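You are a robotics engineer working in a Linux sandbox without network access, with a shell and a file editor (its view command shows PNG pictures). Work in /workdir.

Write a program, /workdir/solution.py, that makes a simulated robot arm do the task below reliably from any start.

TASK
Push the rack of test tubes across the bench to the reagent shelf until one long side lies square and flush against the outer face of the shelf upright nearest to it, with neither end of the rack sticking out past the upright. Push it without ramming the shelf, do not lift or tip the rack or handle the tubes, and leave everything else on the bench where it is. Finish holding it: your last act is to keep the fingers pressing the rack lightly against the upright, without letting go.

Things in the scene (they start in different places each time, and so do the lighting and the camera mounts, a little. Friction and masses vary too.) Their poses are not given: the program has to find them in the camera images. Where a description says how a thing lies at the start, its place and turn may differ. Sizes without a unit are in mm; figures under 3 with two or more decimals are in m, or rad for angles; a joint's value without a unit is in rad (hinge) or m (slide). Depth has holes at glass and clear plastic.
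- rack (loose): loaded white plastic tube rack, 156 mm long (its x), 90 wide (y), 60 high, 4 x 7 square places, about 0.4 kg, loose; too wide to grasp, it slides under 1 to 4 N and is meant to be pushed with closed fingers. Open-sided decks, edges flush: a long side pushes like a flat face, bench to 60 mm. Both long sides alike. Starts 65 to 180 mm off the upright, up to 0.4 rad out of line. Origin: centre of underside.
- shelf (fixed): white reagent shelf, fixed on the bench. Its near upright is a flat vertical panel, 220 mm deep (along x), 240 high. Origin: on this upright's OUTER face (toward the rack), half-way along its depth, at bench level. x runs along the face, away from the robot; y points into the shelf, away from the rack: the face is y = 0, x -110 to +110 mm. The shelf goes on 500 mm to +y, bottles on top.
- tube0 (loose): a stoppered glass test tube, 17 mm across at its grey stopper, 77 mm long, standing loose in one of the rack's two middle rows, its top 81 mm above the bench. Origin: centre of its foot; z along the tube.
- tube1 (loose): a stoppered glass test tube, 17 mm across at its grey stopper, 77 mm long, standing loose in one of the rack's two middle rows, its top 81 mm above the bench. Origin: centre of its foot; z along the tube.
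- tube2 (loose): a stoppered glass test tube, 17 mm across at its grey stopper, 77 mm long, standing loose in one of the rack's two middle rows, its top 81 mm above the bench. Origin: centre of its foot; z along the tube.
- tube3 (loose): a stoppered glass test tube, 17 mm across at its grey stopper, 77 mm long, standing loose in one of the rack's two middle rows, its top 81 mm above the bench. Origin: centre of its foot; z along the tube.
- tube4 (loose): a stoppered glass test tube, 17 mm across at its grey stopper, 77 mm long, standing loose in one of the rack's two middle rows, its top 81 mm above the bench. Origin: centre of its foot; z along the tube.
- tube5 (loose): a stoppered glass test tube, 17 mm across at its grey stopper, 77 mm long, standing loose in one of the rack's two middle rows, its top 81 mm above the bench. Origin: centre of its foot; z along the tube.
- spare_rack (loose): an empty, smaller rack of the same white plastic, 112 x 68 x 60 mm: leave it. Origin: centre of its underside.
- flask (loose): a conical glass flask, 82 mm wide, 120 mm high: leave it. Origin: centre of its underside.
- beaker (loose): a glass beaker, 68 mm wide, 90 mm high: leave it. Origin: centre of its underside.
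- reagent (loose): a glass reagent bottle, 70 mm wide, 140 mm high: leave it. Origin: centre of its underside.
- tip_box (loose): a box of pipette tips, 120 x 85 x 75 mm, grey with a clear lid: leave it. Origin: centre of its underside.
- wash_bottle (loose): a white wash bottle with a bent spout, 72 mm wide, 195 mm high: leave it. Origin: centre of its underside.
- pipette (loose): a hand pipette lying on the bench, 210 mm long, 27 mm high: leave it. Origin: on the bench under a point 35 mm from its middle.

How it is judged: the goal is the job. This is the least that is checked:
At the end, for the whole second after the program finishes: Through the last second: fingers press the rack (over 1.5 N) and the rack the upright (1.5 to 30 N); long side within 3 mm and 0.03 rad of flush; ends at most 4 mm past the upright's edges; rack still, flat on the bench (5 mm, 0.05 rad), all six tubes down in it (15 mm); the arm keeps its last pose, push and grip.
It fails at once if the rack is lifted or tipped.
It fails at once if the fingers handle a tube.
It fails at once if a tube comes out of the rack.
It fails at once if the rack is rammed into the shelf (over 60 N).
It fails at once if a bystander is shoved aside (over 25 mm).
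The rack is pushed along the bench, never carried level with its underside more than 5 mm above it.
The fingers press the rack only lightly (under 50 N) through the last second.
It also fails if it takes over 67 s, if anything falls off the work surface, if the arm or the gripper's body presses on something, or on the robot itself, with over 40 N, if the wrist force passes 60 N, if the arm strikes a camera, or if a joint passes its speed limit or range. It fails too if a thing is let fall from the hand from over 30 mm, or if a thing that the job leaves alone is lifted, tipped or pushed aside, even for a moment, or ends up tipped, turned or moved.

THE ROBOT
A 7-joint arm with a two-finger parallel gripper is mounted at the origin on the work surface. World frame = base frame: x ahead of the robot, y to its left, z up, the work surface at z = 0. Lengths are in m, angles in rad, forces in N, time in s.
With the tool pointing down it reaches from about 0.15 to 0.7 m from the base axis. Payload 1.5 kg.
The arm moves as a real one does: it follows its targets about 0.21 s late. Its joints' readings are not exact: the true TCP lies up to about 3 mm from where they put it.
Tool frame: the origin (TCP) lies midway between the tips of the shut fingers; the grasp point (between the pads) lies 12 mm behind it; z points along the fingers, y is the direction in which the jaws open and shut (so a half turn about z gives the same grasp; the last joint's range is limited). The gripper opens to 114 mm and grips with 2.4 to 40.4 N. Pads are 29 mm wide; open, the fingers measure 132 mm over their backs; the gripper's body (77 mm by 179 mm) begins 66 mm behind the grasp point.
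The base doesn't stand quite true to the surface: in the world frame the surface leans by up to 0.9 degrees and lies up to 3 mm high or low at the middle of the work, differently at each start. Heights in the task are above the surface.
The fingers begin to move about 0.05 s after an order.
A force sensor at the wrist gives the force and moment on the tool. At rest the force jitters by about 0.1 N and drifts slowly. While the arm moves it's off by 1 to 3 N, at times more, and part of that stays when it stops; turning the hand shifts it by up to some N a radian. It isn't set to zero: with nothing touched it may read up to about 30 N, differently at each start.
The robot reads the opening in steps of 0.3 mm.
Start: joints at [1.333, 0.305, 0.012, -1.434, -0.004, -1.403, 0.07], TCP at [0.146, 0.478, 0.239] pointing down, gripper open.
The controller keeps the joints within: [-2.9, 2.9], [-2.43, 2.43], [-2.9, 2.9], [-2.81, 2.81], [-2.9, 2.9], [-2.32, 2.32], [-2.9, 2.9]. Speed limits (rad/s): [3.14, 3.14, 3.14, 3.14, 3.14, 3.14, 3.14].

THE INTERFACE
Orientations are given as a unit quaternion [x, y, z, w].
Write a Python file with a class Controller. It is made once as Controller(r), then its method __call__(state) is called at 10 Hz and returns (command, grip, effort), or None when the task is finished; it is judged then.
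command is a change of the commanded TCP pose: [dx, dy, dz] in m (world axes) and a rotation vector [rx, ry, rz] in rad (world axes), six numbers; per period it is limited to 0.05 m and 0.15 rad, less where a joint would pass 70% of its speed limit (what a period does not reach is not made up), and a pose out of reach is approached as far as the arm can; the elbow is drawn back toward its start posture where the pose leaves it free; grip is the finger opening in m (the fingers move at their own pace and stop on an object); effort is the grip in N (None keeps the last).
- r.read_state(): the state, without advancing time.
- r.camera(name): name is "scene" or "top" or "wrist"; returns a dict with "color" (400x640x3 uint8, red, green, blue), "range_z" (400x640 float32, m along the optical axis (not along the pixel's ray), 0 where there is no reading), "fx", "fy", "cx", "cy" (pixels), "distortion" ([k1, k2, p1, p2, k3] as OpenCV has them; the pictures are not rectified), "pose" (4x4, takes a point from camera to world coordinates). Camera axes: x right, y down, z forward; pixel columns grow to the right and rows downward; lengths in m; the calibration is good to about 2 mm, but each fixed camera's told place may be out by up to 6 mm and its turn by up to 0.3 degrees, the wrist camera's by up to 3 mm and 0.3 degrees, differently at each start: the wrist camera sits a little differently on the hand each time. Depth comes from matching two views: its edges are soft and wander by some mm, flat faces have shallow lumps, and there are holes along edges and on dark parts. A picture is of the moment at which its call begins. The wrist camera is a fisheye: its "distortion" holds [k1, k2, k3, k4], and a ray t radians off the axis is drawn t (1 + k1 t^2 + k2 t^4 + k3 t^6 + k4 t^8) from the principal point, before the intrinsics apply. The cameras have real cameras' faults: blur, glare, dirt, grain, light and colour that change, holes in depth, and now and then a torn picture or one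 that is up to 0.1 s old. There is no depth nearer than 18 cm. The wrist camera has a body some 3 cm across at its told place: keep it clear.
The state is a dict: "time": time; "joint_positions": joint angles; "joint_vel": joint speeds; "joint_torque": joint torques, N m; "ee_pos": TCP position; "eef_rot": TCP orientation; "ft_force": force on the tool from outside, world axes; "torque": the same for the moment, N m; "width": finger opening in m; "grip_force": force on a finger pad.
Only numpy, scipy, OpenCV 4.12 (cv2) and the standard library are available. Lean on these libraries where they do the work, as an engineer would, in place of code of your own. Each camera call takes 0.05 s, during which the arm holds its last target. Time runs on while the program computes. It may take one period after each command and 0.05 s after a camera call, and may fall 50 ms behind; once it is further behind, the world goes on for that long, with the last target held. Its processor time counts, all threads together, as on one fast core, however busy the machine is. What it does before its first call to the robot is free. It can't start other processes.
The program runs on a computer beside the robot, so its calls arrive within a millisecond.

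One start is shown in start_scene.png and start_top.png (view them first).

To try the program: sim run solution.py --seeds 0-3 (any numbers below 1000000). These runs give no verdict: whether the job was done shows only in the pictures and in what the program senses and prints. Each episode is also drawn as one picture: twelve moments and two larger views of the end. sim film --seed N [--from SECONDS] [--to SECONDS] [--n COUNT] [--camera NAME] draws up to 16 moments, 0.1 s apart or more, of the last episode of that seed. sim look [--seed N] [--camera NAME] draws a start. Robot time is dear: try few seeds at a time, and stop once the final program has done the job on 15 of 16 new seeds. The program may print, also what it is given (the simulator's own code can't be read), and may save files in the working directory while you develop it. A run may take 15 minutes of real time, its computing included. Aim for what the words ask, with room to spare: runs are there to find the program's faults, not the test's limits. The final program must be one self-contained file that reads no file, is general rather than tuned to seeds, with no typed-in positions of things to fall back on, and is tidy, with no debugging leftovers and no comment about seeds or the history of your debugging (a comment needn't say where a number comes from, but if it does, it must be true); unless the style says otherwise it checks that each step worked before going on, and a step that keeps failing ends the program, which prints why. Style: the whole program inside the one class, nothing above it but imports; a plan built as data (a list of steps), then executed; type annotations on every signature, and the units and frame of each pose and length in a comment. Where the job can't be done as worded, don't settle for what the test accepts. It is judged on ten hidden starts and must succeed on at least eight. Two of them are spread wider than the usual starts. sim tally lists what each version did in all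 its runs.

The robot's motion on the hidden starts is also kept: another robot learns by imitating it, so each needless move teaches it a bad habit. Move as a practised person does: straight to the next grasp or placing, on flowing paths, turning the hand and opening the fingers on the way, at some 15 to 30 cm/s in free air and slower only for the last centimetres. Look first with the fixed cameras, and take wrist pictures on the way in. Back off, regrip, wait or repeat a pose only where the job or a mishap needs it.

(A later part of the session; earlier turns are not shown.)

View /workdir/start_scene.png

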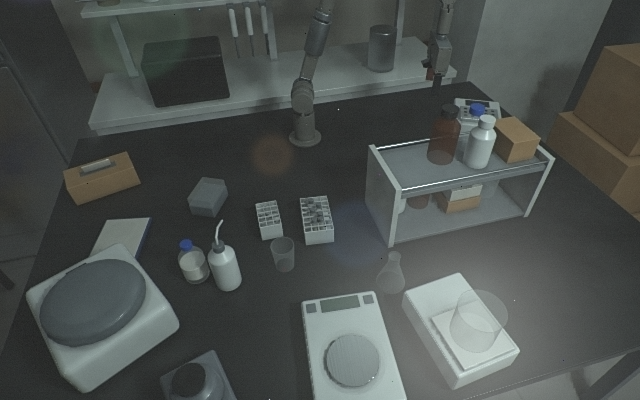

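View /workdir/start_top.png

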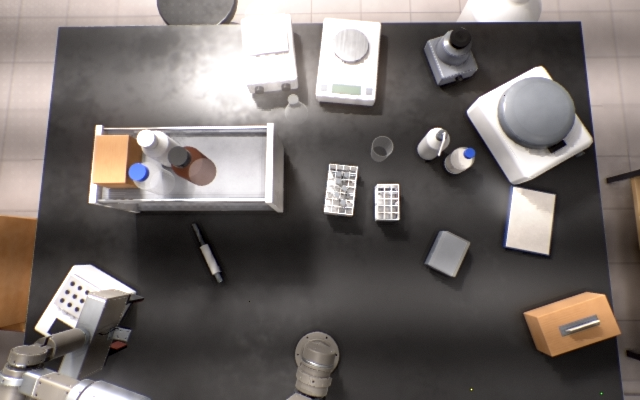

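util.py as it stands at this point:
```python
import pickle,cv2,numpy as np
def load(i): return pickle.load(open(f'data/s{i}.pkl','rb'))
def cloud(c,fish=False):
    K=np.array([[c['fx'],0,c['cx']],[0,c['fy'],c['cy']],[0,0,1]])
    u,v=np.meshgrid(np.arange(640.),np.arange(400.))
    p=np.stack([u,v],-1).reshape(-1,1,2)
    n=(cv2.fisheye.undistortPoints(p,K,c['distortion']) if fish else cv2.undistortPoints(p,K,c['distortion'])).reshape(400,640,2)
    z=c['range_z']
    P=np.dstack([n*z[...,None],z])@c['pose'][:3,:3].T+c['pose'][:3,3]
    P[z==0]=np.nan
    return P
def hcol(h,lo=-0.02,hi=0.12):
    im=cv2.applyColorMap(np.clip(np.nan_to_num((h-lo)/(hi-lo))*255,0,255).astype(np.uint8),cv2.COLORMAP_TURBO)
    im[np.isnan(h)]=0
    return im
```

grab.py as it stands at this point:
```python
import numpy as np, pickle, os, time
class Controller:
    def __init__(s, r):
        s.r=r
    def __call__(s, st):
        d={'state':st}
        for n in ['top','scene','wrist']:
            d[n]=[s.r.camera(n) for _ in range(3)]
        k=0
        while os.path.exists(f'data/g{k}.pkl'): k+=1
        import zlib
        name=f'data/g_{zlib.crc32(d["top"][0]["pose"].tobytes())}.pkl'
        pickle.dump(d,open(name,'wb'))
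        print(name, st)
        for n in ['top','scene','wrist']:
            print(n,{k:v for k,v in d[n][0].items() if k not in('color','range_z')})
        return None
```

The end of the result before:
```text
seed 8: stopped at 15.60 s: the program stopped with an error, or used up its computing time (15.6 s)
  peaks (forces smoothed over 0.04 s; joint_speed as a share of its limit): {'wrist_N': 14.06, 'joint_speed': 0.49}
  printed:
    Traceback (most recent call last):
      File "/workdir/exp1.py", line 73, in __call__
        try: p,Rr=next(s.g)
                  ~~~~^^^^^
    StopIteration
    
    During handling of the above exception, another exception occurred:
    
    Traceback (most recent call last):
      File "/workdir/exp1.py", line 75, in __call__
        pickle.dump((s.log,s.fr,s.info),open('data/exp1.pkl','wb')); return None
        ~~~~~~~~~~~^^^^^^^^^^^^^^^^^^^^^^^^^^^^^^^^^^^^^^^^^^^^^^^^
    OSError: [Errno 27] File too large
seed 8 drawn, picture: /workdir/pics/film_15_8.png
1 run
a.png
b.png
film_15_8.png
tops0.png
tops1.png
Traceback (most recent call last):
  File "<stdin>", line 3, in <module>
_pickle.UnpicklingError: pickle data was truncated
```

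```bash
cd /workdir; ls -l data/exp1.pkl; python3 - <<'E'
import pickle,numpy as np,io
np.set_printoptions(precision=4,suppress=True,linewidth=200)
u=pickle._Unpickler(open('data/exp1.pkl','rb'))
try: u.load()
except Exception as e: print(e)
objs=list(u.memo.values())
log=[o for o in objs if isinstance(o,list) and len(o)>50][0]
cams=[o for o in objs if isinstance(o,dict) and 'pose' in o and 'color' in o]
print(len(cams)); pickle.dump((log,cams),open('data/e1.pkl','wb'))
for st,p in log: print(round(st['time'],2),p,st['ee_pos'],(st['ft_force']-log[0][0]['ft_force']).round(1),round(st['width'],3),st['joint_positions'].round(2))
E
```

View /workdir/pics/film_15_8.png

```text
-rw-r--r-- 1 agent agent 67108864 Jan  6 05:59 data/exp1.pkl

37
0.0 [0.1425 0.4802 0.2382] [0.1425 0.4802 0.2382] [0. 0. 0.] 0.114 [ 1.33  0.3   0.01 -1.43  0.   -1.4   0.07]
0.25 [0.1425 0.4776 0.2384] [0.1422 0.4803 0.2383] [-0.   0.1 -0.3] 0.112 [ 1.33  0.3   0.01 -1.43  0.   -1.4   0.07]
0.35 [0.1427 0.4698 0.2387] [0.1425 0.4802 0.2395] [-0.1  0.1 -0. ] 0.102 [ 1.33  0.3   0.01 -1.43  0.   -1.4   0.07]
0.45 [0.1431 0.4574 0.2393] [0.1433 0.4762 0.2403] [-0.6  1.3  0.2] 0.091 [ 1.33  0.29  0.01 -1.44  0.   -1.4   0.06]
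0.55 [0.1439 0.4409 0.24  ] [0.1446 0.4671 0.2402] [-0.2  1.2 -0.6] 0.08 [ 1.33  0.28  0.01 -1.47  0.   -1.39  0.06]
0.65 [0.1454 0.4206 0.2409] [0.1461 0.4543 0.2407] [0.3 0.6 0.3] 0.068 [ 1.33  0.25 -0.   -1.5   0.   -1.38  0.04]
0.75 [0.1476 0.3973 0.2419] [0.1472 0.4382 0.2417] [ 0.1  0.5 -0.3] 0.057 [ 1.33  0.21 -0.01 -1.54  0.   -1.37  0.03]
0.85 [0.151  0.3715 0.243 ] [0.149  0.4186 0.2429] [ 0.6  0.8 -0.9] 0.046 [ 1.32  0.17 -0.02 -1.59  0.01 -1.36  0.  ]
0.95 [0.1556 0.3438 0.2441] [0.1517 0.3958 0.2443] [ 0.1  1.3 -0.2] 0.035 [ 1.32  0.12 -0.04 -1.65  0.01 -1.35 -0.03]
1.05 [0.1617 0.3147 0.2451] [0.1555 0.3705 0.2456] [0.9 0.3 0.4] 0.023 [ 1.31  0.07 -0.06 -1.7   0.01 -1.34 -0.06]
1.15 [0.1694 0.2849 0.246 ] [0.1604 0.3431 0.247 ] [ 1.1  1.5 -0.4] 0.012 [ 1.3   0.02 -0.08 -1.75  0.01 -1.34 -0.11]
1.25 [0.1788 0.2548 0.2467] [0.1661 0.313  0.2481] [ 0.4  1.3 -1.4] 0.002 [ 1.28 -0.04 -0.11 -1.8   0.01 -1.34 -0.16]
1.35 [0.1901 0.2249 0.2471] [0.1745 0.2837 0.2491] [1.9 0.1 0.4] 0.0 [ 1.26 -0.09 -0.14 -1.85  0.   -1.34 -0.22]
1.45 [0.203  0.1956 0.2471] [0.1856 0.2527 0.2497] [-0.4 -0.9  0.5] 0.0 [ 1.24 -0.14 -0.19 -1.88 -0.01 -1.35 -0.29]
1.55 [0.2177 0.1674 0.2466] [0.197  0.223  0.2499] [0.1 0.3 0.2] 0.0 [ 1.21 -0.18 -0.23 -1.91 -0.01 -1.35 -0.37]
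1.7 [0.234  0.1405 0.2455] [0.215  0.1826 0.2493] [ 0.8 -1.  -0.7] 0.0 [ 1.17 -0.22 -0.3  -1.94 -0.03 -1.36 -0.5 ]
1.8 [0.2517 0.1152 0.2437] [0.2248 0.1625 0.2485] [-0.3  1.6  0.4] 0.0 [ 1.15 -0.23 -0.35 -1.94 -0.03 -1.36 -0.58]
1.9 [0.2705 0.0916 0.2411] [0.2383 0.1374 0.2459] [ 0.1  0.  -0.9] 0.0 [ 1.12 -0.23 -0.41 -1.94 -0.03 -1.36 -0.69]
2.05 [0.2903 0.07   0.2376] [0.261  0.1015 0.2424] [ 0.2 -1.7 -1.3] 0.0 [ 1.06 -0.21 -0.51 -1.92 -0.02 -1.35 -0.85]
2.15 [0.3107 0.0504 0.2331] [0.274  0.0867 0.24  ] [ 0.7 -0.4 -0.5] 0.0 [ 1.03 -0.18 -0.57 -1.91  0.   -1.34 -0.97]
2.25 [0.3314 0.0328 0.2275] [0.2911 0.0682 0.2367] [ 1.1  0.2 -0.5] 0.0 [ 0.98 -0.13 -0.64 -1.88  0.04 -1.33 -1.11]
2.4 [0.352  0.0173 0.2209] [0.3189 0.0411 0.2311] [ 1.8 -0.3 -0.8] 0.0 [ 0.89 -0.03 -0.72 -1.83  0.11 -1.31 -1.32]
2.5 [0.3723 0.0037 0.2131] [0.3331 0.0291 0.2274] [ 1.   0.5 -1. ] 0.0 [ 0.82  0.04 -0.75 -1.8   0.17 -1.31 -1.45]
2.6 [ 0.3919 -0.008   0.2043] [0.3518 0.0185 0.2221] [ 0.8 -0.6 -1.6] 0.0 [ 0.73  0.11 -0.75 -1.76  0.23 -1.31 -1.57]
2.75 [ 0.4106 -0.018   0.1943] [ 0.379  -0.003   0.2123] [-0.8 -0.7 -1.3] 0.0 [ 0.59  0.2  -0.74 -1.71  0.3  -1.3  -1.73]
2.85 [ 0.428  -0.0263  0.1833] [ 0.3944 -0.0126  0.2053] [ 0.5 -1.9 -0.7] 0.0 [ 0.52  0.25 -0.71 -1.68  0.34 -1.3  -1.8 ]
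2.95 [ 0.4439 -0.0331  0.1713] [ 0.4113 -0.0197  0.1966] [ 1.4 -1.  -1.2] 0.0 [ 0.44  0.3  -0.68 -1.66  0.37 -1.3  -1.86]
3.1 [ 0.4583 -0.0387  0.1585] [ 0.4338 -0.0305  0.1819] [ 0.7 -1.9 -0.2] 0.0 [ 0.35  0.36 -0.63 -1.62  0.4  -1.29 -1.94]
3.2 [ 0.4709 -0.043   0.1451] [ 0.4463 -0.0374  0.1724] [ 1.3  0.2 -0.9] 0.0 [ 0.29  0.39 -0.59 -1.6   0.42 -1.29 -1.97]
3.3 [ 0.4817 -0.0464  0.1312] [ 0.4588 -0.0432  0.161 ] [ 0.8 -0.3 -1. ] 0.0 [ 0.25  0.42 -0.56 -1.58  0.43 -1.27 -2.  ]
3.45 [ 0.4907 -0.049   0.117 ] [ 0.4749 -0.0484  0.1433] [ 0.4 -0.2 -0.8] 0.0 [ 0.19  0.47 -0.51 -1.56  0.44 -1.25 -2.03]
3.55 [ 0.498  -0.0509  0.1027] [ 0.484  -0.0511  0.132 ] [ 1.  -0.4 -0.9] 0.0 [ 0.16  0.49 -0.49 -1.55  0.45 -1.23 -2.03]
3.65 [ 0.5036 -0.0522  0.0888] [ 0.4927 -0.0519  0.1186] [ 1.6 -0.9 -0.1] 0.0 [ 0.14  0.52 -0.46 -1.55  0.45 -1.21 -2.04]
3.8 [ 0.5078 -0.0531  0.0754] [ 0.502  -0.0534  0.099 ] [ 1.5 -0.7 -1. ] 0.0 [ 0.11  0.55 -0.42 -1.55  0.45 -1.18 -2.04]
3.9 [ 0.5108 -0.0537  0.0628] [ 0.5073 -0.0543  0.0882] [ 1.9 -1.3 -1. ] 0.0 [ 0.09  0.57 -0.4  -1.55  0.45 -1.16 -2.05]
4.0 [ 0.5127 -0.0541  0.0514] [ 0.5131 -0.0549  0.0773] [ 1.4 -0.5 -0.7] 0.0 [ 0.08  0.58 -0.38 -1.55  0.45 -1.13 -2.05]
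4.15 [ 0.5138 -0.0543  0.0414] [ 0.5157 -0.0556  0.0605] [ 0.8 -0.9 -0.9] 0.0 [ 0.06  0.6  -0.35 -1.56  0.45 -1.1  -2.05]
4.25 [ 0.5144 -0.0544  0.0333] [ 0.5168 -0.056   0.0515] [ 1.3 -1.  -1.1] 0.0 [ 0.05  0.61 -0.33 -1.56  0.44 -1.08 -2.05]
4.35 [ 0.5146 -0.0544  0.0271] [ 0.5174 -0.0562  0.0428] [ 0.9 -0.4 -1.1] 0.0 [ 0.04  0.62 -0.31 -1.57  0.44 -1.06 -2.05]
4.5 [ 0.5146 -0.0544  0.0233] [ 0.5176 -0.0563  0.0324] [ 1.2 -1.  -0.9] 0.0 [ 0.02  0.63 -0.29 -1.58  0.43 -1.04 -2.05]
4.6 [ 0.5146 -0.0544  0.022 ] [ 0.5179 -0.0563  0.0281] [ 1.  -0.6 -0.3] 0.0 [ 0.01  0.64 -0.28 -1.59  0.43 -1.03 -2.05]
4.7 [ 0.5146 -0.0544  0.022 ] [ 0.5179 -0.0563  0.025 ] [ 1.2 -0.4 -1. ] 0.0 [ 0.    0.64 -0.26 -1.59  0.42 -1.02 -2.05]
4.8 [ 0.5146 -0.0544  0.022 ] [ 0.5178 -0.0564  0.0229] [ 1.3 -0.5 -1.1] 0.0 [-0.    0.64 -0.25 -1.59  0.42 -1.01 -2.04]
4.9 [ 0.5146 -0.0544  0.022 ] [ 0.5174 -0.0564  0.0211] [ 1.3 -0.5 -0.7] 0.0 [-0.01  0.64 -0.24 -1.6   0.41 -1.01 -2.04]
5.0 [ 0.5146 -0.0544  0.022 ] [ 0.5169 -0.0563  0.0197] [ 1.  -0.7 -1. ] 0.0 [-0.02  0.64 -0.23 -1.6   0.4  -1.01 -2.03]
5.3 [ 0.5145 -0.0494  0.022 ] [ 0.5177 -0.0564  0.0214] [ 1.2 -0.9 -0.8] 0.0 [-0.03  0.63 -0.21 -1.6   0.39 -1.   -2.02]
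5.4 [ 0.5144 -0.0444  0.022 ] [ 0.5174 -0.0553  0.0218] [ 0.9 -1.2 -1. ] 0.0 [-0.03  0.62 -0.2  -1.61  0.38 -1.   -2.01]
5.5 [ 0.5142 -0.0394  0.022 ] [ 0.5174 -0.0522  0.022 ] [ 1.2 -1.  -1. ] 0.0 [-0.03  0.62 -0.19 -1.61  0.38 -0.99 -2.  ]
5.65 [ 0.5141 -0.0344  0.022 ] [ 0.5176 -0.0452  0.0223] [ 0.7 -1.  -1.1] 0.0 [-0.03  0.61 -0.18 -1.62  0.37 -0.99 -1.99]
5.75 [ 0.514  -0.0294  0.022 ] [ 0.5176 -0.0407  0.0223] [ 0.9 -1.  -1.2] 0.0 [-0.03  0.61 -0.17 -1.62  0.37 -0.98 -1.98]
5.85 [ 0.5138 -0.0244  0.022 ] [ 0.5174 -0.0364  0.0223] [ 1.2 -1.  -0.6] 0.0 [-0.02  0.61 -0.16 -1.63  0.36 -0.98 -1.96]
6.0 [ 0.5137 -0.0194  0.022 ] [ 0.5172 -0.0315  0.0223] [ 1.7 -2.4 -0.8] 0.0 [-0.02  0.6  -0.15 -1.63  0.35 -0.97 -1.94]
6.1 [ 0.5136 -0.0144  0.022 ] [ 0.5169 -0.0277  0.0223] [ 1.  -1.7 -0.6] 0.0 [-0.02  0.6  -0.14 -1.64  0.35 -0.97 -1.93]
6.2 [ 0.5134 -0.0094  0.022 ] [ 0.5168 -0.0223  0.0222] [ 1.1 -1.  -0.4] 0.0 [-0.01  0.6  -0.14 -1.64  0.34 -0.96 -1.92]
6.35 [ 0.5133 -0.0044  0.022 ] [ 0.5167 -0.0148  0.0222] [ 1.6 -0.6 -1.1] 0.0 [-0.01  0.59 -0.13 -1.65  0.34 -0.96 -1.91]
6.45 [0.5132 0.0006 0.022 ] [ 0.5166 -0.0111  0.0222] [ 1.3 -1.6 -0.9] 0.0 [-0.    0.59 -0.12 -1.65  0.33 -0.95 -1.9 ]
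6.55 [0.513  0.0056 0.022 ] [ 0.5165 -0.0065  0.0222] [ 1.4 -1.6 -1.2] 0.0 [ 0.    0.59 -0.11 -1.65  0.33 -0.95 -1.89]
6.7 [0.5129 0.0106 0.022 ] [0.5163 0.0006 0.0222] [ 1.4 -1.1 -1.5] 0.0 [ 0.01  0.58 -0.1  -1.66  0.33 -0.95 -1.87]
6.8 [0.5128 0.0156 0.022 ] [0.5162 0.0041 0.0222] [ 1.  -1.5 -1.1] 0.0 [ 0.01  0.58 -0.1  -1.66  0.32 -0.94 -1.86]
6.9 [0.5126 0.0206 0.022 ] [0.5161 0.0087 0.0222] [ 1.  -1.5 -0.9] 0.0 [ 0.01  0.58 -0.09 -1.67  0.32 -0.94 -1.85]
7.05 [0.5125 0.0256 0.022 ] [0.5159 0.0156 0.0222] [ 1.4 -0.7 -1.4] 0.0 [ 0.02  0.57 -0.08 -1.67  0.31 -0.93 -1.83]
7.15 [0.5123 0.0306 0.022 ] [0.5159 0.0192 0.0222] [ 1.1 -1.5 -0.9] 0.0 [ 0.03  0.57 -0.08 -1.67  0.31 -0.93 -1.82]
7.25 [0.5122 0.0356 0.022 ] [0.5157 0.0237 0.0222] [ 1.  -1.7 -1.8] 0.0 [ 0.03  0.57 -0.07 -1.68  0.31 -0.93 -1.81]
7.4 [0.5121 0.0406 0.022 ] [0.5155 0.0306 0.0222] [ 0.6 -1.3 -1.6] 0.0 [ 0.04  0.57 -0.06 -1.68  0.3  -0.92 -1.8 ]
7.5 [0.5119 0.0456 0.022 ] [0.5155 0.0342 0.0222] [ 1.2 -1.2 -0.6] 0.0 [ 0.04  0.57 -0.06 -1.68  0.3  -0.92 -1.79]
7.6 [0.5118 0.0506 0.022 ] [0.5153 0.0387 0.0222] [ 1.2 -1.3 -1.2] 0.0 [ 0.05  0.56 -0.05 -1.68  0.3  -0.92 -1.78]
7.75 [0.5117 0.0556 0.022 ] [0.5151 0.0456 0.0222] [ 1.5 -0.9 -1.3] 0.0 [ 0.06  0.56 -0.05 -1.69  0.3  -0.91 -1.76]
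7.85 [0.5115 0.0606 0.022 ] [0.5151 0.0491 0.0222] [ 1.1 -1.3 -1.4] 0.0 [ 0.06  0.56 -0.04 -1.69  0.29 -0.91 -1.75]
7.95 [0.5114 0.0656 0.022 ] [0.5149 0.0537 0.0223] [ 0.9 -1.6 -1.5] 0.0 [ 0.07  0.56 -0.04 -1.69  0.29 -0.91 -1.74]
8.1 [0.5113 0.0706 0.022 ] [0.5147 0.0606 0.0222] [ 0.8 -0.8 -1.2] 0.0 [ 0.08  0.56 -0.03 -1.69  0.29 -0.9  -1.72]
8.2 [0.5111 0.0756 0.022 ] [0.5147 0.0641 0.0222] [ 1.  -2.  -1.2] 0.0 [ 0.08  0.56 -0.03 -1.69  0.28 -0.9  -1.72]
8.3 [0.511  0.0805 0.022 ] [0.5145 0.0686 0.0223] [ 1.6 -1.3 -1.4] 0.0 [ 0.09  0.56 -0.03 -1.69  0.28 -0.9  -1.7 ]
8.45 [0.5109 0.0855 0.022 ] [0.5143 0.0756 0.0222] [ 1.  -0.9 -1.6] 0.0 [ 0.1   0.56 -0.02 -1.69  0.28 -0.9  -1.69]
8.55 [0.5107 0.0905 0.022 ] [0.5143 0.0791 0.0223] [ 1.2 -1.3 -1.4] 0.0 [ 0.1   0.55 -0.02 -1.69  0.28 -0.89 -1.68]
8.65 [0.5106 0.0955 0.022 ] [0.5141 0.0836 0.0222] [ 1.1 -1.  -1.6] 0.0 [ 0.11  0.55 -0.01 -1.7   0.28 -0.89 -1.67]
8.8 [0.5105 0.1005 0.022 ] [0.5139 0.0906 0.0223] [ 1.2 -0.7 -1.6] 0.0 [ 0.12  0.55 -0.01 -1.7   0.27 -0.89 -1.66]
8.9 [0.5104 0.1012 0.022 ] [0.5139 0.0941 0.0223] [ 1.6 -0.9 -1.9] 0.0 [ 0.12  0.55 -0.01 -1.7   0.27 -0.89 -1.65]
9.0 [0.5104 0.1019 0.022 ] [0.5137 0.0973 0.0223] [ 1.3 -1.3 -1.6] 0.0 [ 0.13  0.55 -0.   -1.7   0.27 -0.88 -1.64]
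9.15 [0.5104 0.1026 0.022 ] [0.5137 0.0991 0.0223] [ 1.3 -1.3 -1.6] 0.0 [ 0.13  0.55  0.   -1.7   0.27 -0.88 -1.63]
9.25 [0.5104 0.1033 0.022 ] [0.5137 0.0998 0.0223] [ 0.9 -1.1 -1.6] 0.0 [ 0.13  0.55  0.   -1.7   0.26 -0.88 -1.63]
9.35 [0.5104 0.104  0.022 ] [0.5137 0.1007 0.0223] [ 1.2 -1.  -1.7] 0.0 [ 0.13  0.55  0.01 -1.7   0.26 -0.88 -1.63]
9.5 [0.5103 0.1047 0.022 ] [0.5136 0.102  0.0223] [ 0.9 -0.9 -1.6] 0.0 [ 0.13  0.55  0.01 -1.7   0.26 -0.88 -1.62]
9.6 [0.5103 0.1054 0.022 ] [0.5136 0.1026 0.0223] [ 1.3 -1.2 -1.6] 0.0 [ 0.13  0.55  0.01 -1.7   0.26 -0.88 -1.62]
9.7 [0.5103 0.1061 0.022 ] [0.5135 0.1034 0.0223] [ 1.  -1.4 -1.7] 0.0 [ 0.13  0.55  0.01 -1.7   0.26 -0.88 -1.62]
9.85 [0.5103 0.1068 0.022 ] [0.5134 0.1045 0.0223] [ 1.2 -1.3 -1.7] 0.0 [ 0.13  0.55  0.02 -1.7   0.26 -0.88 -1.62]
9.95 [0.5103 0.1075 0.022 ] [0.5135 0.1048 0.0223] [ 1.3 -1.4 -1.4] 0.0 [ 0.13  0.55  0.02 -1.7   0.26 -0.88 -1.61]
10.05 [0.5103 0.1082 0.022 ] [0.5135 0.1052 0.0223] [ 1.1 -1.3 -1.7] 0.0 [ 0.13  0.55  0.02 -1.7   0.25 -0.88 -1.61]
10.2 [0.5102 0.1089 0.022 ] [0.5135 0.106  0.0223] [ 1.2 -1.4 -1.6] 0.0 [ 0.13  0.55  0.02 -1.7   0.25 -0.88 -1.61]
10.3 [0.5102 0.1096 0.022 ] [0.5135 0.1064 0.0223] [ 1.2 -1.3 -1.5] 0.0 [ 0.12  0.55  0.02 -1.7   0.25 -0.88 -1.61]
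10.4 [0.5102 0.1103 0.022 ] [0.5135 0.107  0.0223] [ 1.2 -1.1 -1.7] 0.0 [ 0.12  0.55  0.03 -1.7   0.25 -0.88 -1.61]
10.55 [0.5102 0.111  0.022 ] [0.5135 0.1079 0.0223] [ 1.1 -1.2 -1.7] 0.0 [ 0.12  0.55  0.03 -1.7   0.25 -0.88 -1.6 ]
10.65 [0.5102 0.1117 0.022 ] [0.5135 0.1083 0.0223] [ 1.2 -1.3 -1.4] 0.0 [ 0.12  0.55  0.03 -1.7   0.25 -0.88 -1.6 ]
10.75 [0.5101 0.1124 0.022 ] [0.5135 0.1089 0.0223] [ 1.3 -1.2 -1.7] 0.0 [ 0.12  0.55  0.03 -1.7   0.25 -0.88 -1.6 ]
10.9 [0.5101 0.1131 0.022 ] [0.5135 0.1097 0.0223] [ 1.2 -1.3 -1.8] 0.0 [ 0.12  0.55  0.03 -1.7   0.25 -0.88 -1.6 ]
11.0 [0.5101 0.1138 0.022 ] [0.5135 0.1101 0.0223] [ 1.2 -1.3 -1.5] 0.0 [ 0.12  0.55  0.03 -1.7   0.24 -0.88 -1.59]
11.1 [0.5101 0.1145 0.022 ] [0.5136 0.1105 0.0223] [ 1.3 -1.4 -1.7] 0.0 [ 0.12  0.55  0.03 -1.7   0.24 -0.87 -1.59]
11.25 [0.5101 0.1152 0.022 ] [0.5138 0.1111 0.0223] [ 1.5 -1.6 -1.7] 0.0 [ 0.12  0.55  0.04 -1.7   0.24 -0.87 -1.59]
11.35 [0.51   0.1159 0.022 ] [0.5138 0.1117 0.0223] [ 1.7 -1.9 -2. ] 0.0 [ 0.13  0.55  0.04 -1.7   0.24 -0.87 -1.59]
11.45 [0.51   0.1166 0.022 ] [0.5137 0.1127 0.0223] [ 1.6 -1.5 -2. ] 0.0 [ 0.13  0.55  0.04 -1.7   0.24 -0.87 -1.59]
11.6 [0.51   0.1173 0.022 ] [0.5135 0.1141 0.0223] [ 1.7 -1.6 -1.8] 0.0 [ 0.13  0.55  0.04 -1.7   0.24 -0.87 -1.58]
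11.7 [0.51  0.118 0.022] [0.5134 0.1147 0.0223] [ 1.6 -1.9 -1.6] 0.0 [ 0.13  0.55  0.04 -1.7   0.24 -0.87 -1.58]
11.8 [0.51   0.1187 0.022 ] [0.5134 0.1153 0.0223] [ 1.7 -2.1 -1.6] 0.0 [ 0.13  0.55  0.04 -1.7   0.24 -0.87 -1.58]
11.95 [0.5099 0.1194 0.022 ] [0.5134 0.1153 0.0223] [ 1.7 -2.2 -1.6] 0.0 [ 0.13  0.55  0.04 -1.7   0.24 -0.87 -1.58]
12.05 [0.5099 0.1201 0.022 ] [0.5134 0.1153 0.0223] [ 1.6 -2.3 -1.9] 0.0 [ 0.13  0.55  0.04 -1.7   0.24 -0.87 -1.58]
12.15 [0.5099 0.1208 0.022 ] [0.5134 0.1153 0.0223] [ 1.2 -2.5 -1.4] 0.0 [ 0.13  0.55  0.04 -1.7   0.24 -0.87 -1.58]
12.3 [0.5099 0.1215 0.022 ] [0.5134 0.1154 0.0223] [ 1.1 -4.2 -0.9] 0.0 [ 0.13  0.55  0.04 -1.7   0.23 -0.87 -1.57]
12.4 [0.5099 0.1222 0.022 ] [0.5134 0.1155 0.0223] [ 1.4 -5.4 -0.8] 0.0 [ 0.13  0.55  0.04 -1.7   0.23 -0.87 -1.57]
12.5 [0.5099 0.1229 0.022 ] [0.5134 0.1156 0.0222] [ 1.5 -6.5 -0.4] 0.0 [ 0.13  0.55  0.05 -1.7   0.23 -0.87 -1.57]
12.65 [0.5098 0.1236 0.022 ] [0.5134 0.1156 0.0223] [ 1.3 -7.2 -0.4] 0.0 [ 0.13  0.55  0.05 -1.7   0.23 -0.87 -1.57]
12.75 [0.5098 0.1243 0.022 ] [0.5134 0.1156 0.0223] [ 1.4 -7.4 -0.3] 0.0 [ 0.13  0.55  0.05 -1.7   0.23 -0.87 -1.57]
12.85 [0.5098 0.125  0.022 ] [0.5134 0.1156 0.0223] [ 1.4 -7.8 -0.2] 0.0 [ 0.13  0.55  0.05 -1.7   0.23 -0.87 -1.56]
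13.0 [0.5098 0.1257 0.022 ] [0.5133 0.1156 0.0223] [ 1.6 -8.4 -0.2] 0.0 [ 0.13  0.55  0.05 -1.7   0.23 -0.87 -1.56]
13.1 [0.5098 0.1264 0.022 ] [0.5133 0.1156 0.0223] [ 1.6 -8.6 -0.1] 0.0 [ 0.13  0.55  0.05 -1.7   0.22 -0.87 -1.56]
13.2 [0.5097 0.1271 0.022 ] [0.5133 0.1157 0.0223] [ 1.5 -8.9 -0.1] 0.0 [ 0.13  0.55  0.05 -1.7   0.22 -0.87 -1.56]
13.35 [0.5097 0.1278 0.022 ] [0.5133 0.1157 0.0223] [ 1.6 -9.6  0.1] 0.0 [ 0.13  0.55  0.05 -1.7   0.22 -0.87 -1.56]
13.45 [0.5097 0.1285 0.022 ] [0.5133 0.1157 0.0223] [  1.7 -10.1   0.3] 0.0 [ 0.13  0.55  0.05 -1.7   0.22 -0.87 -1.56]
13.55 [0.5097 0.1292 0.022 ] [0.5133 0.1157 0.0223] [  1.7 -10.3   0.3] 0.0 [ 0.13  0.55  0.05 -1.7   0.22 -0.87 -1.55]
13.7 [0.5097 0.1299 0.022 ] [0.5133 0.1157 0.0223] [  1.6 -10.9   0.6] 0.0 [ 0.13  0.55  0.05 -1.7   0.22 -0.87 -1.55]
13.8 [0.5096 0.1306 0.022 ] [0.5133 0.1157 0.0223] [  1.8 -11.1   0.7] 0.0 [ 0.13  0.55  0.05 -1.7   0.22 -0.87 -1.55]
13.9 [0.5096 0.1313 0.022 ] [0.5133 0.1157 0.0223] [  1.7 -11.4   0.8] 0.0 [ 0.13  0.55  0.05 -1.7   0.22 -0.87 -1.55]
14.05 [0.5096 0.132  0.022 ] [0.5133 0.1157 0.0223] [  1.6 -12.2   1. ] 0.0 [ 0.14  0.55  0.05 -1.7   0.21 -0.87 -1.55]
14.15 [0.5096 0.1327 0.022 ] [0.5132 0.1158 0.0223] [  1.7 -12.4   1.1] 0.0 [ 0.14  0.55  0.05 -1.7   0.21 -0.87 -1.55]
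14.25 [0.5096 0.1334 0.022 ] [0.5132 0.1158 0.0223] [  1.8 -12.8   1.2] 0.0 [ 0.14  0.55  0.05 -1.7   0.21 -0.87 -1.54]
14.35 [0.5096 0.1334 0.022 ] [0.5132 0.1158 0.0223] [  1.7 -13.2   1.5] 0.0 [ 0.14  0.55  0.05 -1.7   0.21 -0.87 -1.54]
14.45 [0.5096 0.1334 0.022 ] [0.5133 0.1158 0.0224] [  1.9 -13.6   1.6] 0.0 [ 0.14  0.55  0.05 -1.7   0.21 -0.87 -1.54]
14.55 [0.5096 0.1334 0.022 ] [0.5132 0.1158 0.0224] [  1.8 -13.6   1.5] 0.0 [ 0.14  0.55  0.05 -1.7   0.21 -0.87 -1.54]
14.65 [0.5096 0.1334 0.022 ] [0.5132 0.1158 0.0224] [  1.8 -13.6   1.5] 0.0 [ 0.14  0.55  0.05 -1.7   0.21 -0.87 -1.54]
14.75 [0.5096 0.1334 0.022 ] [0.5132 0.1158 0.0224] [  1.9 -13.7   1.3] 0.0 [ 0.14  0.55  0.05 -1.7   0.21 -0.87 -1.54]
14.85 [0.5096 0.1334 0.022 ] [0.5132 0.1158 0.0224] [  1.8 -13.9   1.3] 0.0 [ 0.14  0.55  0.05 -1.7   0.21 -0.87 -1.54]
14.95 [0.5096 0.1334 0.022 ] [0.5133 0.1158 0.0224] [  1.7 -14.    1.3] 0.0 [ 0.14  0.55  0.05 -1.7   0.21 -0.87 -1.54]
15.05 [0.5096 0.1334 0.022 ] [0.5132 0.1158 0.0224] [  1.8 -14.1   1.4] 0.0 [ 0.14  0.55  0.05 -1.7   0.21 -0.87 -1.54]
15.15 [0.5096 0.1334 0.022 ] [0.5132 0.1158 0.0224] [  2.  -14.2   1.4] 0.0 [ 0.14  0.55  0.05 -1.7   0.21 -0.87 -1.54]
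15.25 [0.5096 0.1334 0.022 ] [0.5132 0.1158 0.0224] [  1.8 -14.4   1.3] 0.0 [ 0.14  0.55  0.05 -1.7   0.21 -0.87 -1.54]
15.35 [0.5096 0.1334 0.022 ] [0.5132 0.1158 0.0224] [  1.8 -14.3   1.4] 0.0 [ 0.14  0.55  0.05 -1.7   0.21 -0.87 -1.54]
15.45 [0.5096 0.1334 0.022 ] [0.5133 0.1158 0.0224] [  1.7 -14.5   1.4] 0.0 [ 0.14  0.55  0.05 -1.7   0.21 -0.87 -1.54]
```

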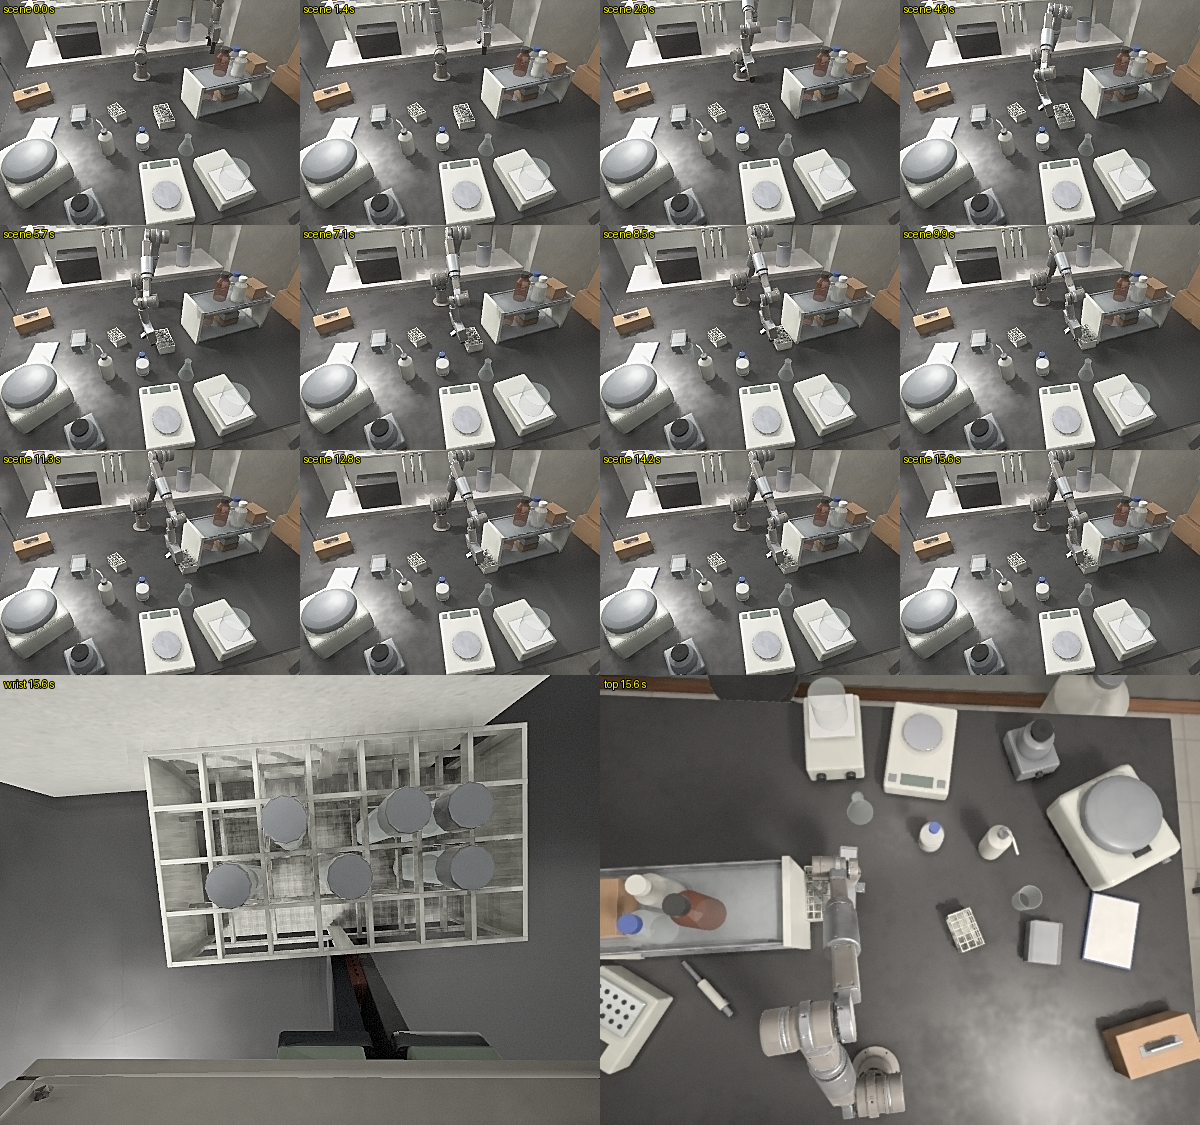

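```bash
cd /workdir; rm data/exp1.pkl; python3 - <<'E'
from util import *
log,cams=pickle.load(open('data/e1.pkl','rb'))
print([(i,c['pose'][:3,3].round(3)) for i,c in enumerate(cams)])
rows=[]
for a,b in ((2,4),(6,9),(14,20),(24,35)):
    rows.append(np.hstack([x for i in (a,b) for x in (cams[i]['color'][:,:,::-1],hcol(cloud(cams[i],True)[...,2]))]))
cv2.imwrite('pics/a.png',cv2.resize(np.vstack(rows),None,fx=.8,fy=.8,interpolation=cv2.INTER_AREA))
E
```

View /workdir/pics/a.png

```text
[(0, array([0.185, 0.308, 0.42 ])), (1, array([0.227, 0.207, 0.418])), (2, array([0.277, 0.131, 0.411])), (3, array([0.333, 0.075, 0.398])), (4, array([0.388, 0.032, 0.374])), (5, array([0.428, 0.005, 0.343])), (6, array([ 0.466, -0.007,  0.297])), (7, array([ 0.485, -0.01 ,  0.256])), (8, array([ 0.491, -0.012,  0.222])), (9, array([ 0.491, -0.012,  0.199])), (10, array([ 1.413, -0.277,  0.923])), (11, array([ 0.32 , -0.029,  1.196])), (12, array([ 0.491, -0.012,  0.199])), (13, array([ 0.491, -0.008,  0.201])), (14, array([0.491, 0.008, 0.201])), (15, array([0.49 , 0.023, 0.201])), (16, array([0.49 , 0.038, 0.201])), (17, array([0.49 , 0.053, 0.201])), (18, array([0.489, 0.068, 0.201])), (19, array([0.489, 0.083, 0.201])), (20, array([0.488, 0.096, 0.201])), (21, array([0.488, 0.113, 0.201])), (22, array([0.488, 0.128, 0.201])), (23, array([0.487, 0.142, 0.201])), (24, array([0.487, 0.145, 0.201])), (25, array([0.487, 0.148, 0.201])), (26, array([0.487, 0.15 , 0.201])), (27, array([0.487, 0.151, 0.201])), (28, array([0.487, 0.153, 0.201])), (29, array([0.487, 0.155, 0.201])), (30, array([0.487, 0.157, 0.201])), (31, array([0.487, 0.16 , 0.201])), (32, array([0.487, 0.16 , 0.201])), (33, array([0.487, 0.161, 0.201])), (34, array([0.487, 0.161, 0.201])), (35, array([0.487, 0.162, 0.201])), (36, array([0.487, 0.162, 0.201]))]
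```

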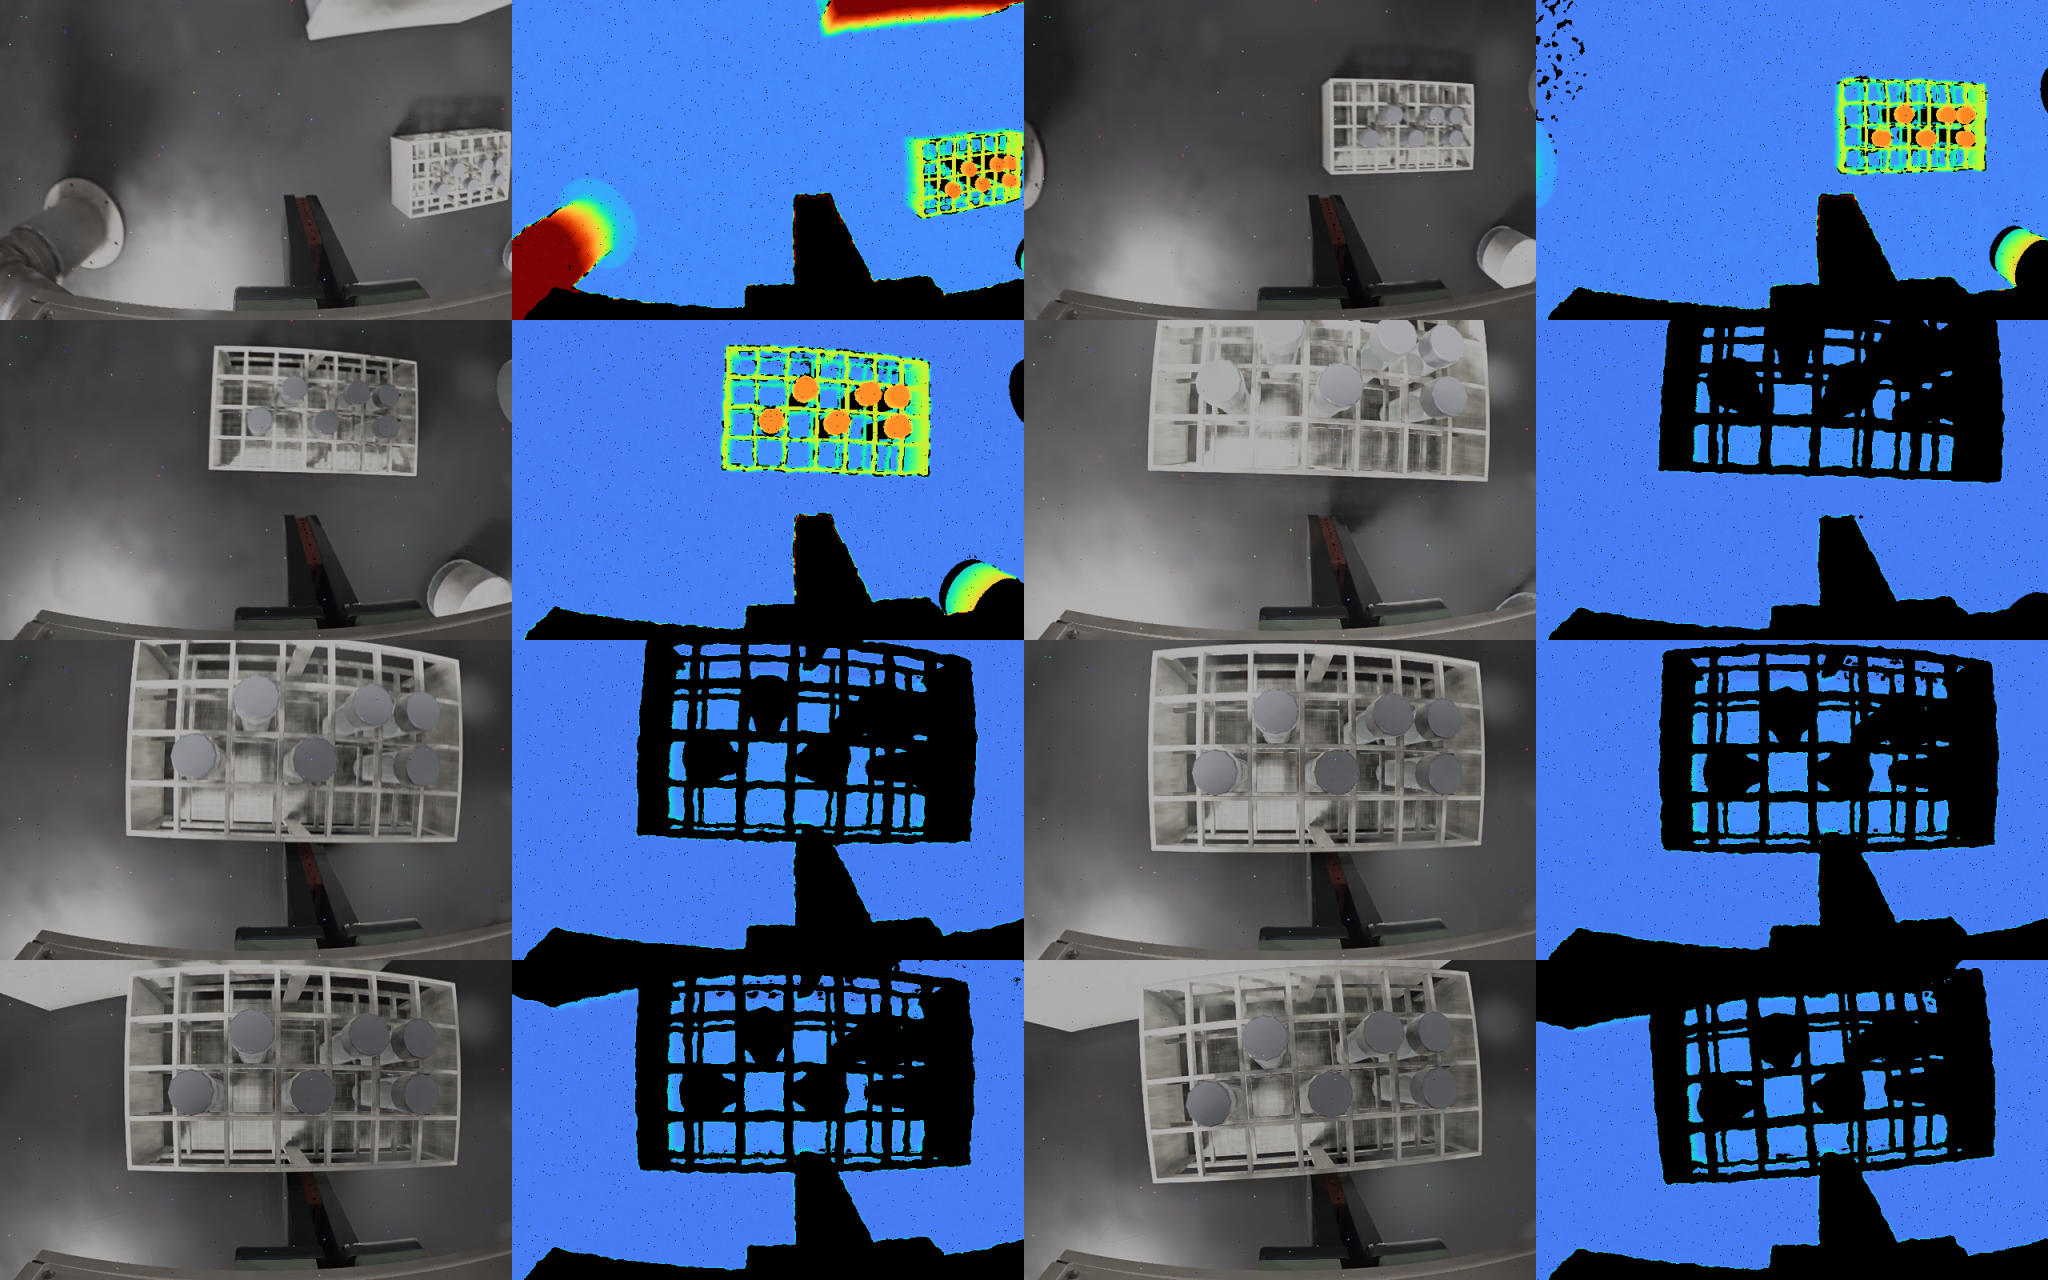

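```bash
cd /workdir; sed -i "s/for n in \['top','scene','wrist'\]:/for n in ['top','scene']:/; s/print(name, st)/print(name)/; /print(n,{k/s/.*/            pass/" grab.py; sim run grab.py --seeds 14-39 | grep -E "^seed|data/" > map.txt; python3 - <<'E'
import re,os
for i,n in enumerate(re.findall(r'data/g_\d+\.pkl',open('map.txt').read())): os.rename(n,f'data/s{i+14}.pkl')
from util import *
ims=[load(i)['top'][0]['color'][60:300,130:500,::-1] for i in range(14,39)]
cv2.imwrite('pics/a.png',np.vstack([np.hstack(ims[i:i+5]) for i in range(0,25,5)]))
E
sed -i 's/range(14)/range(14,40)/' per.py; python3 per.py | grep -E "rel|rack" | sed 's/plane.*rack/rack/' | paste - -
```

View /workdir/pics/a.png

```text
14 rack [0.02  0.514 0.182 0.255 0.17  0.103 0.074] 	   rel [ 0.02 -0.18] 0.143 clear 0.326 
15 rack [ 0.016  0.477 -0.006 -0.256  0.169  0.1    0.074] 	   rel [ 0.012 -0.21 ] -0.11 clear None 
16 rack [0.016 0.455 0.065 0.239 0.169 0.1   0.076] 	   rel [ 0.012 -0.223] 0.28 clear 0.277 
17 rack [0.023 0.566 0.095 0.073 0.176 0.101 0.075] 	   rel [-0.029 -0.189] 0.124 clear None 
18 rack [ 0.024  0.515  0.129 -0.067  0.17   0.108  0.075] 	   rel [ 0.059 -0.178] 0.062 clear 0.274 
19 rack [ 0.024  0.582  0.059 -0.086  0.175  0.102  0.075] 	   rel [-0.019 -0.166] 0.04 clear 0.142 
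20 rack [ 0.022  0.639 -0.005  0.417  0.174  0.102  0.074] 	   rel [-0.008 -0.218] 0.413 clear 0.07 
21 rack [ 0.031  0.628  0.215 -0.399  0.173  0.111  0.076] 	   rel [ 0.019 -0.144] -0.265 clear None 
22 rack [0.019 0.582 0.129 0.306 0.174 0.098 0.076] 	   rel [-0.004 -0.14 ] 0.257 clear None 
23 rack [ 0.02   0.617  0.108 -0.361  0.169  0.104  0.074] 	   rel [ 0.025 -0.154] -0.232 clear 0.219 
24 rack [ 0.022  0.473  0.118 -0.292  0.168  0.108  0.074] 	   rel [ 0.01  -0.176] -0.298 clear 0.291 
25 rack [0.02  0.489 0.101 0.184 0.171 0.102 0.074] 	   rel [-0.054 -0.21 ] 0.227 clear None 
26 rack [ 0.015  0.501  0.003 -0.207  0.168  0.099  0.073] 	   rel [ 0.033 -0.177] -0.284 clear 0.131 
27 rack [ 0.028  0.629  0.123 -0.24   0.173  0.108  0.075] 	   rel [ 0.052 -0.161] -0.199 clear None 
28 rack [0.022 0.526 0.112 0.24  0.175 0.101 0.074] 	   rel [-0.052 -0.198] 0.373 clear 0.229 
29 rack [0.018 0.601 0.063 0.071 0.172 0.099 0.076] 	   rel [-0.048 -0.178] 0.135 clear 0.178 
30 rack [ 0.028  0.54   0.18  -0.262  0.171  0.109  0.073] 	   rel [ 0.04  -0.152] -0.289 clear None 
31 rack [ 0.021  0.591 -0.062 -0.234  0.171  0.104  0.075] 	   rel [ 0.026 -0.223] -0.219 clear 0.305 
32 rack [0.022 0.588 0.098 0.054 0.172 0.102 0.073] 	   rel [ 0.022 -0.144] 0.099 clear 0.217 
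33 rack [ 0.019  0.535  0.002 -0.049  0.17   0.102  0.074] 	   rel [ 0.013 -0.194] 0.036 clear 0.337 
34 rack [0.026 0.484 0.158 0.371 0.177 0.103 0.074] 	   rel [-0.    -0.159] 0.326 clear None 
35 rack [ 0.019  0.467 -0.007  0.442  0.172  0.1    0.074] 	   rel [-0.048 -0.223] 0.296 clear 0.158 
36 rack [0.019 0.493 0.05  0.247 0.171 0.102 0.075] 	   rel [ 0.028 -0.18 ] 0.286 clear 0.3 
37 rack [ 0.022  0.536  0.025 -0.296  0.168  0.105  0.072] 	   rel [-0.017 -0.186] -0.357 clear None 
38 rack [0.024 0.564 0.003 0.051 0.174 0.103 0.074] 	   rel [ 0.055 -0.222] 0.012 clear 0.25 
39 rack [ 0.023  0.534  0.17  -0.263  0.17   0.106  0.074] 	   rel [ 0.017 -0.158] -0.198 clear None
```

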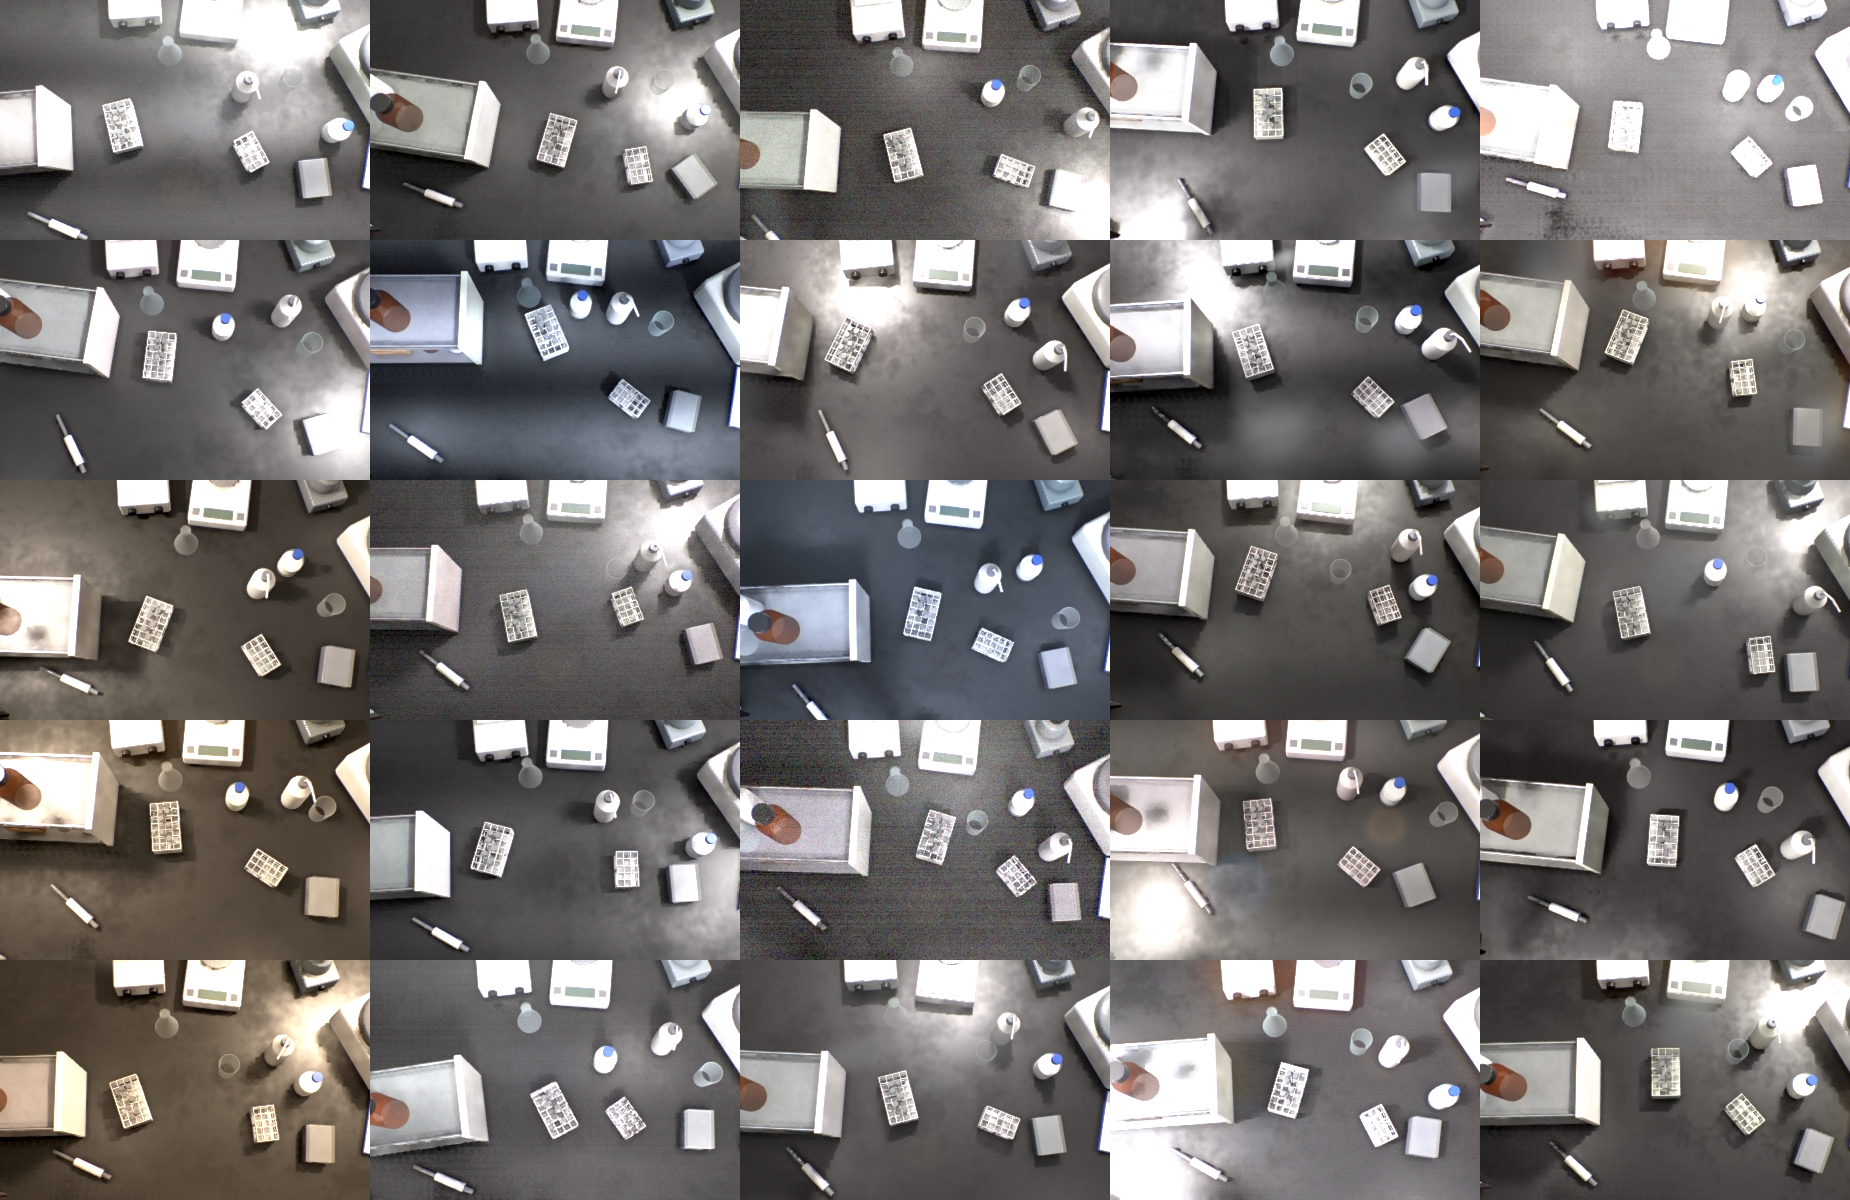

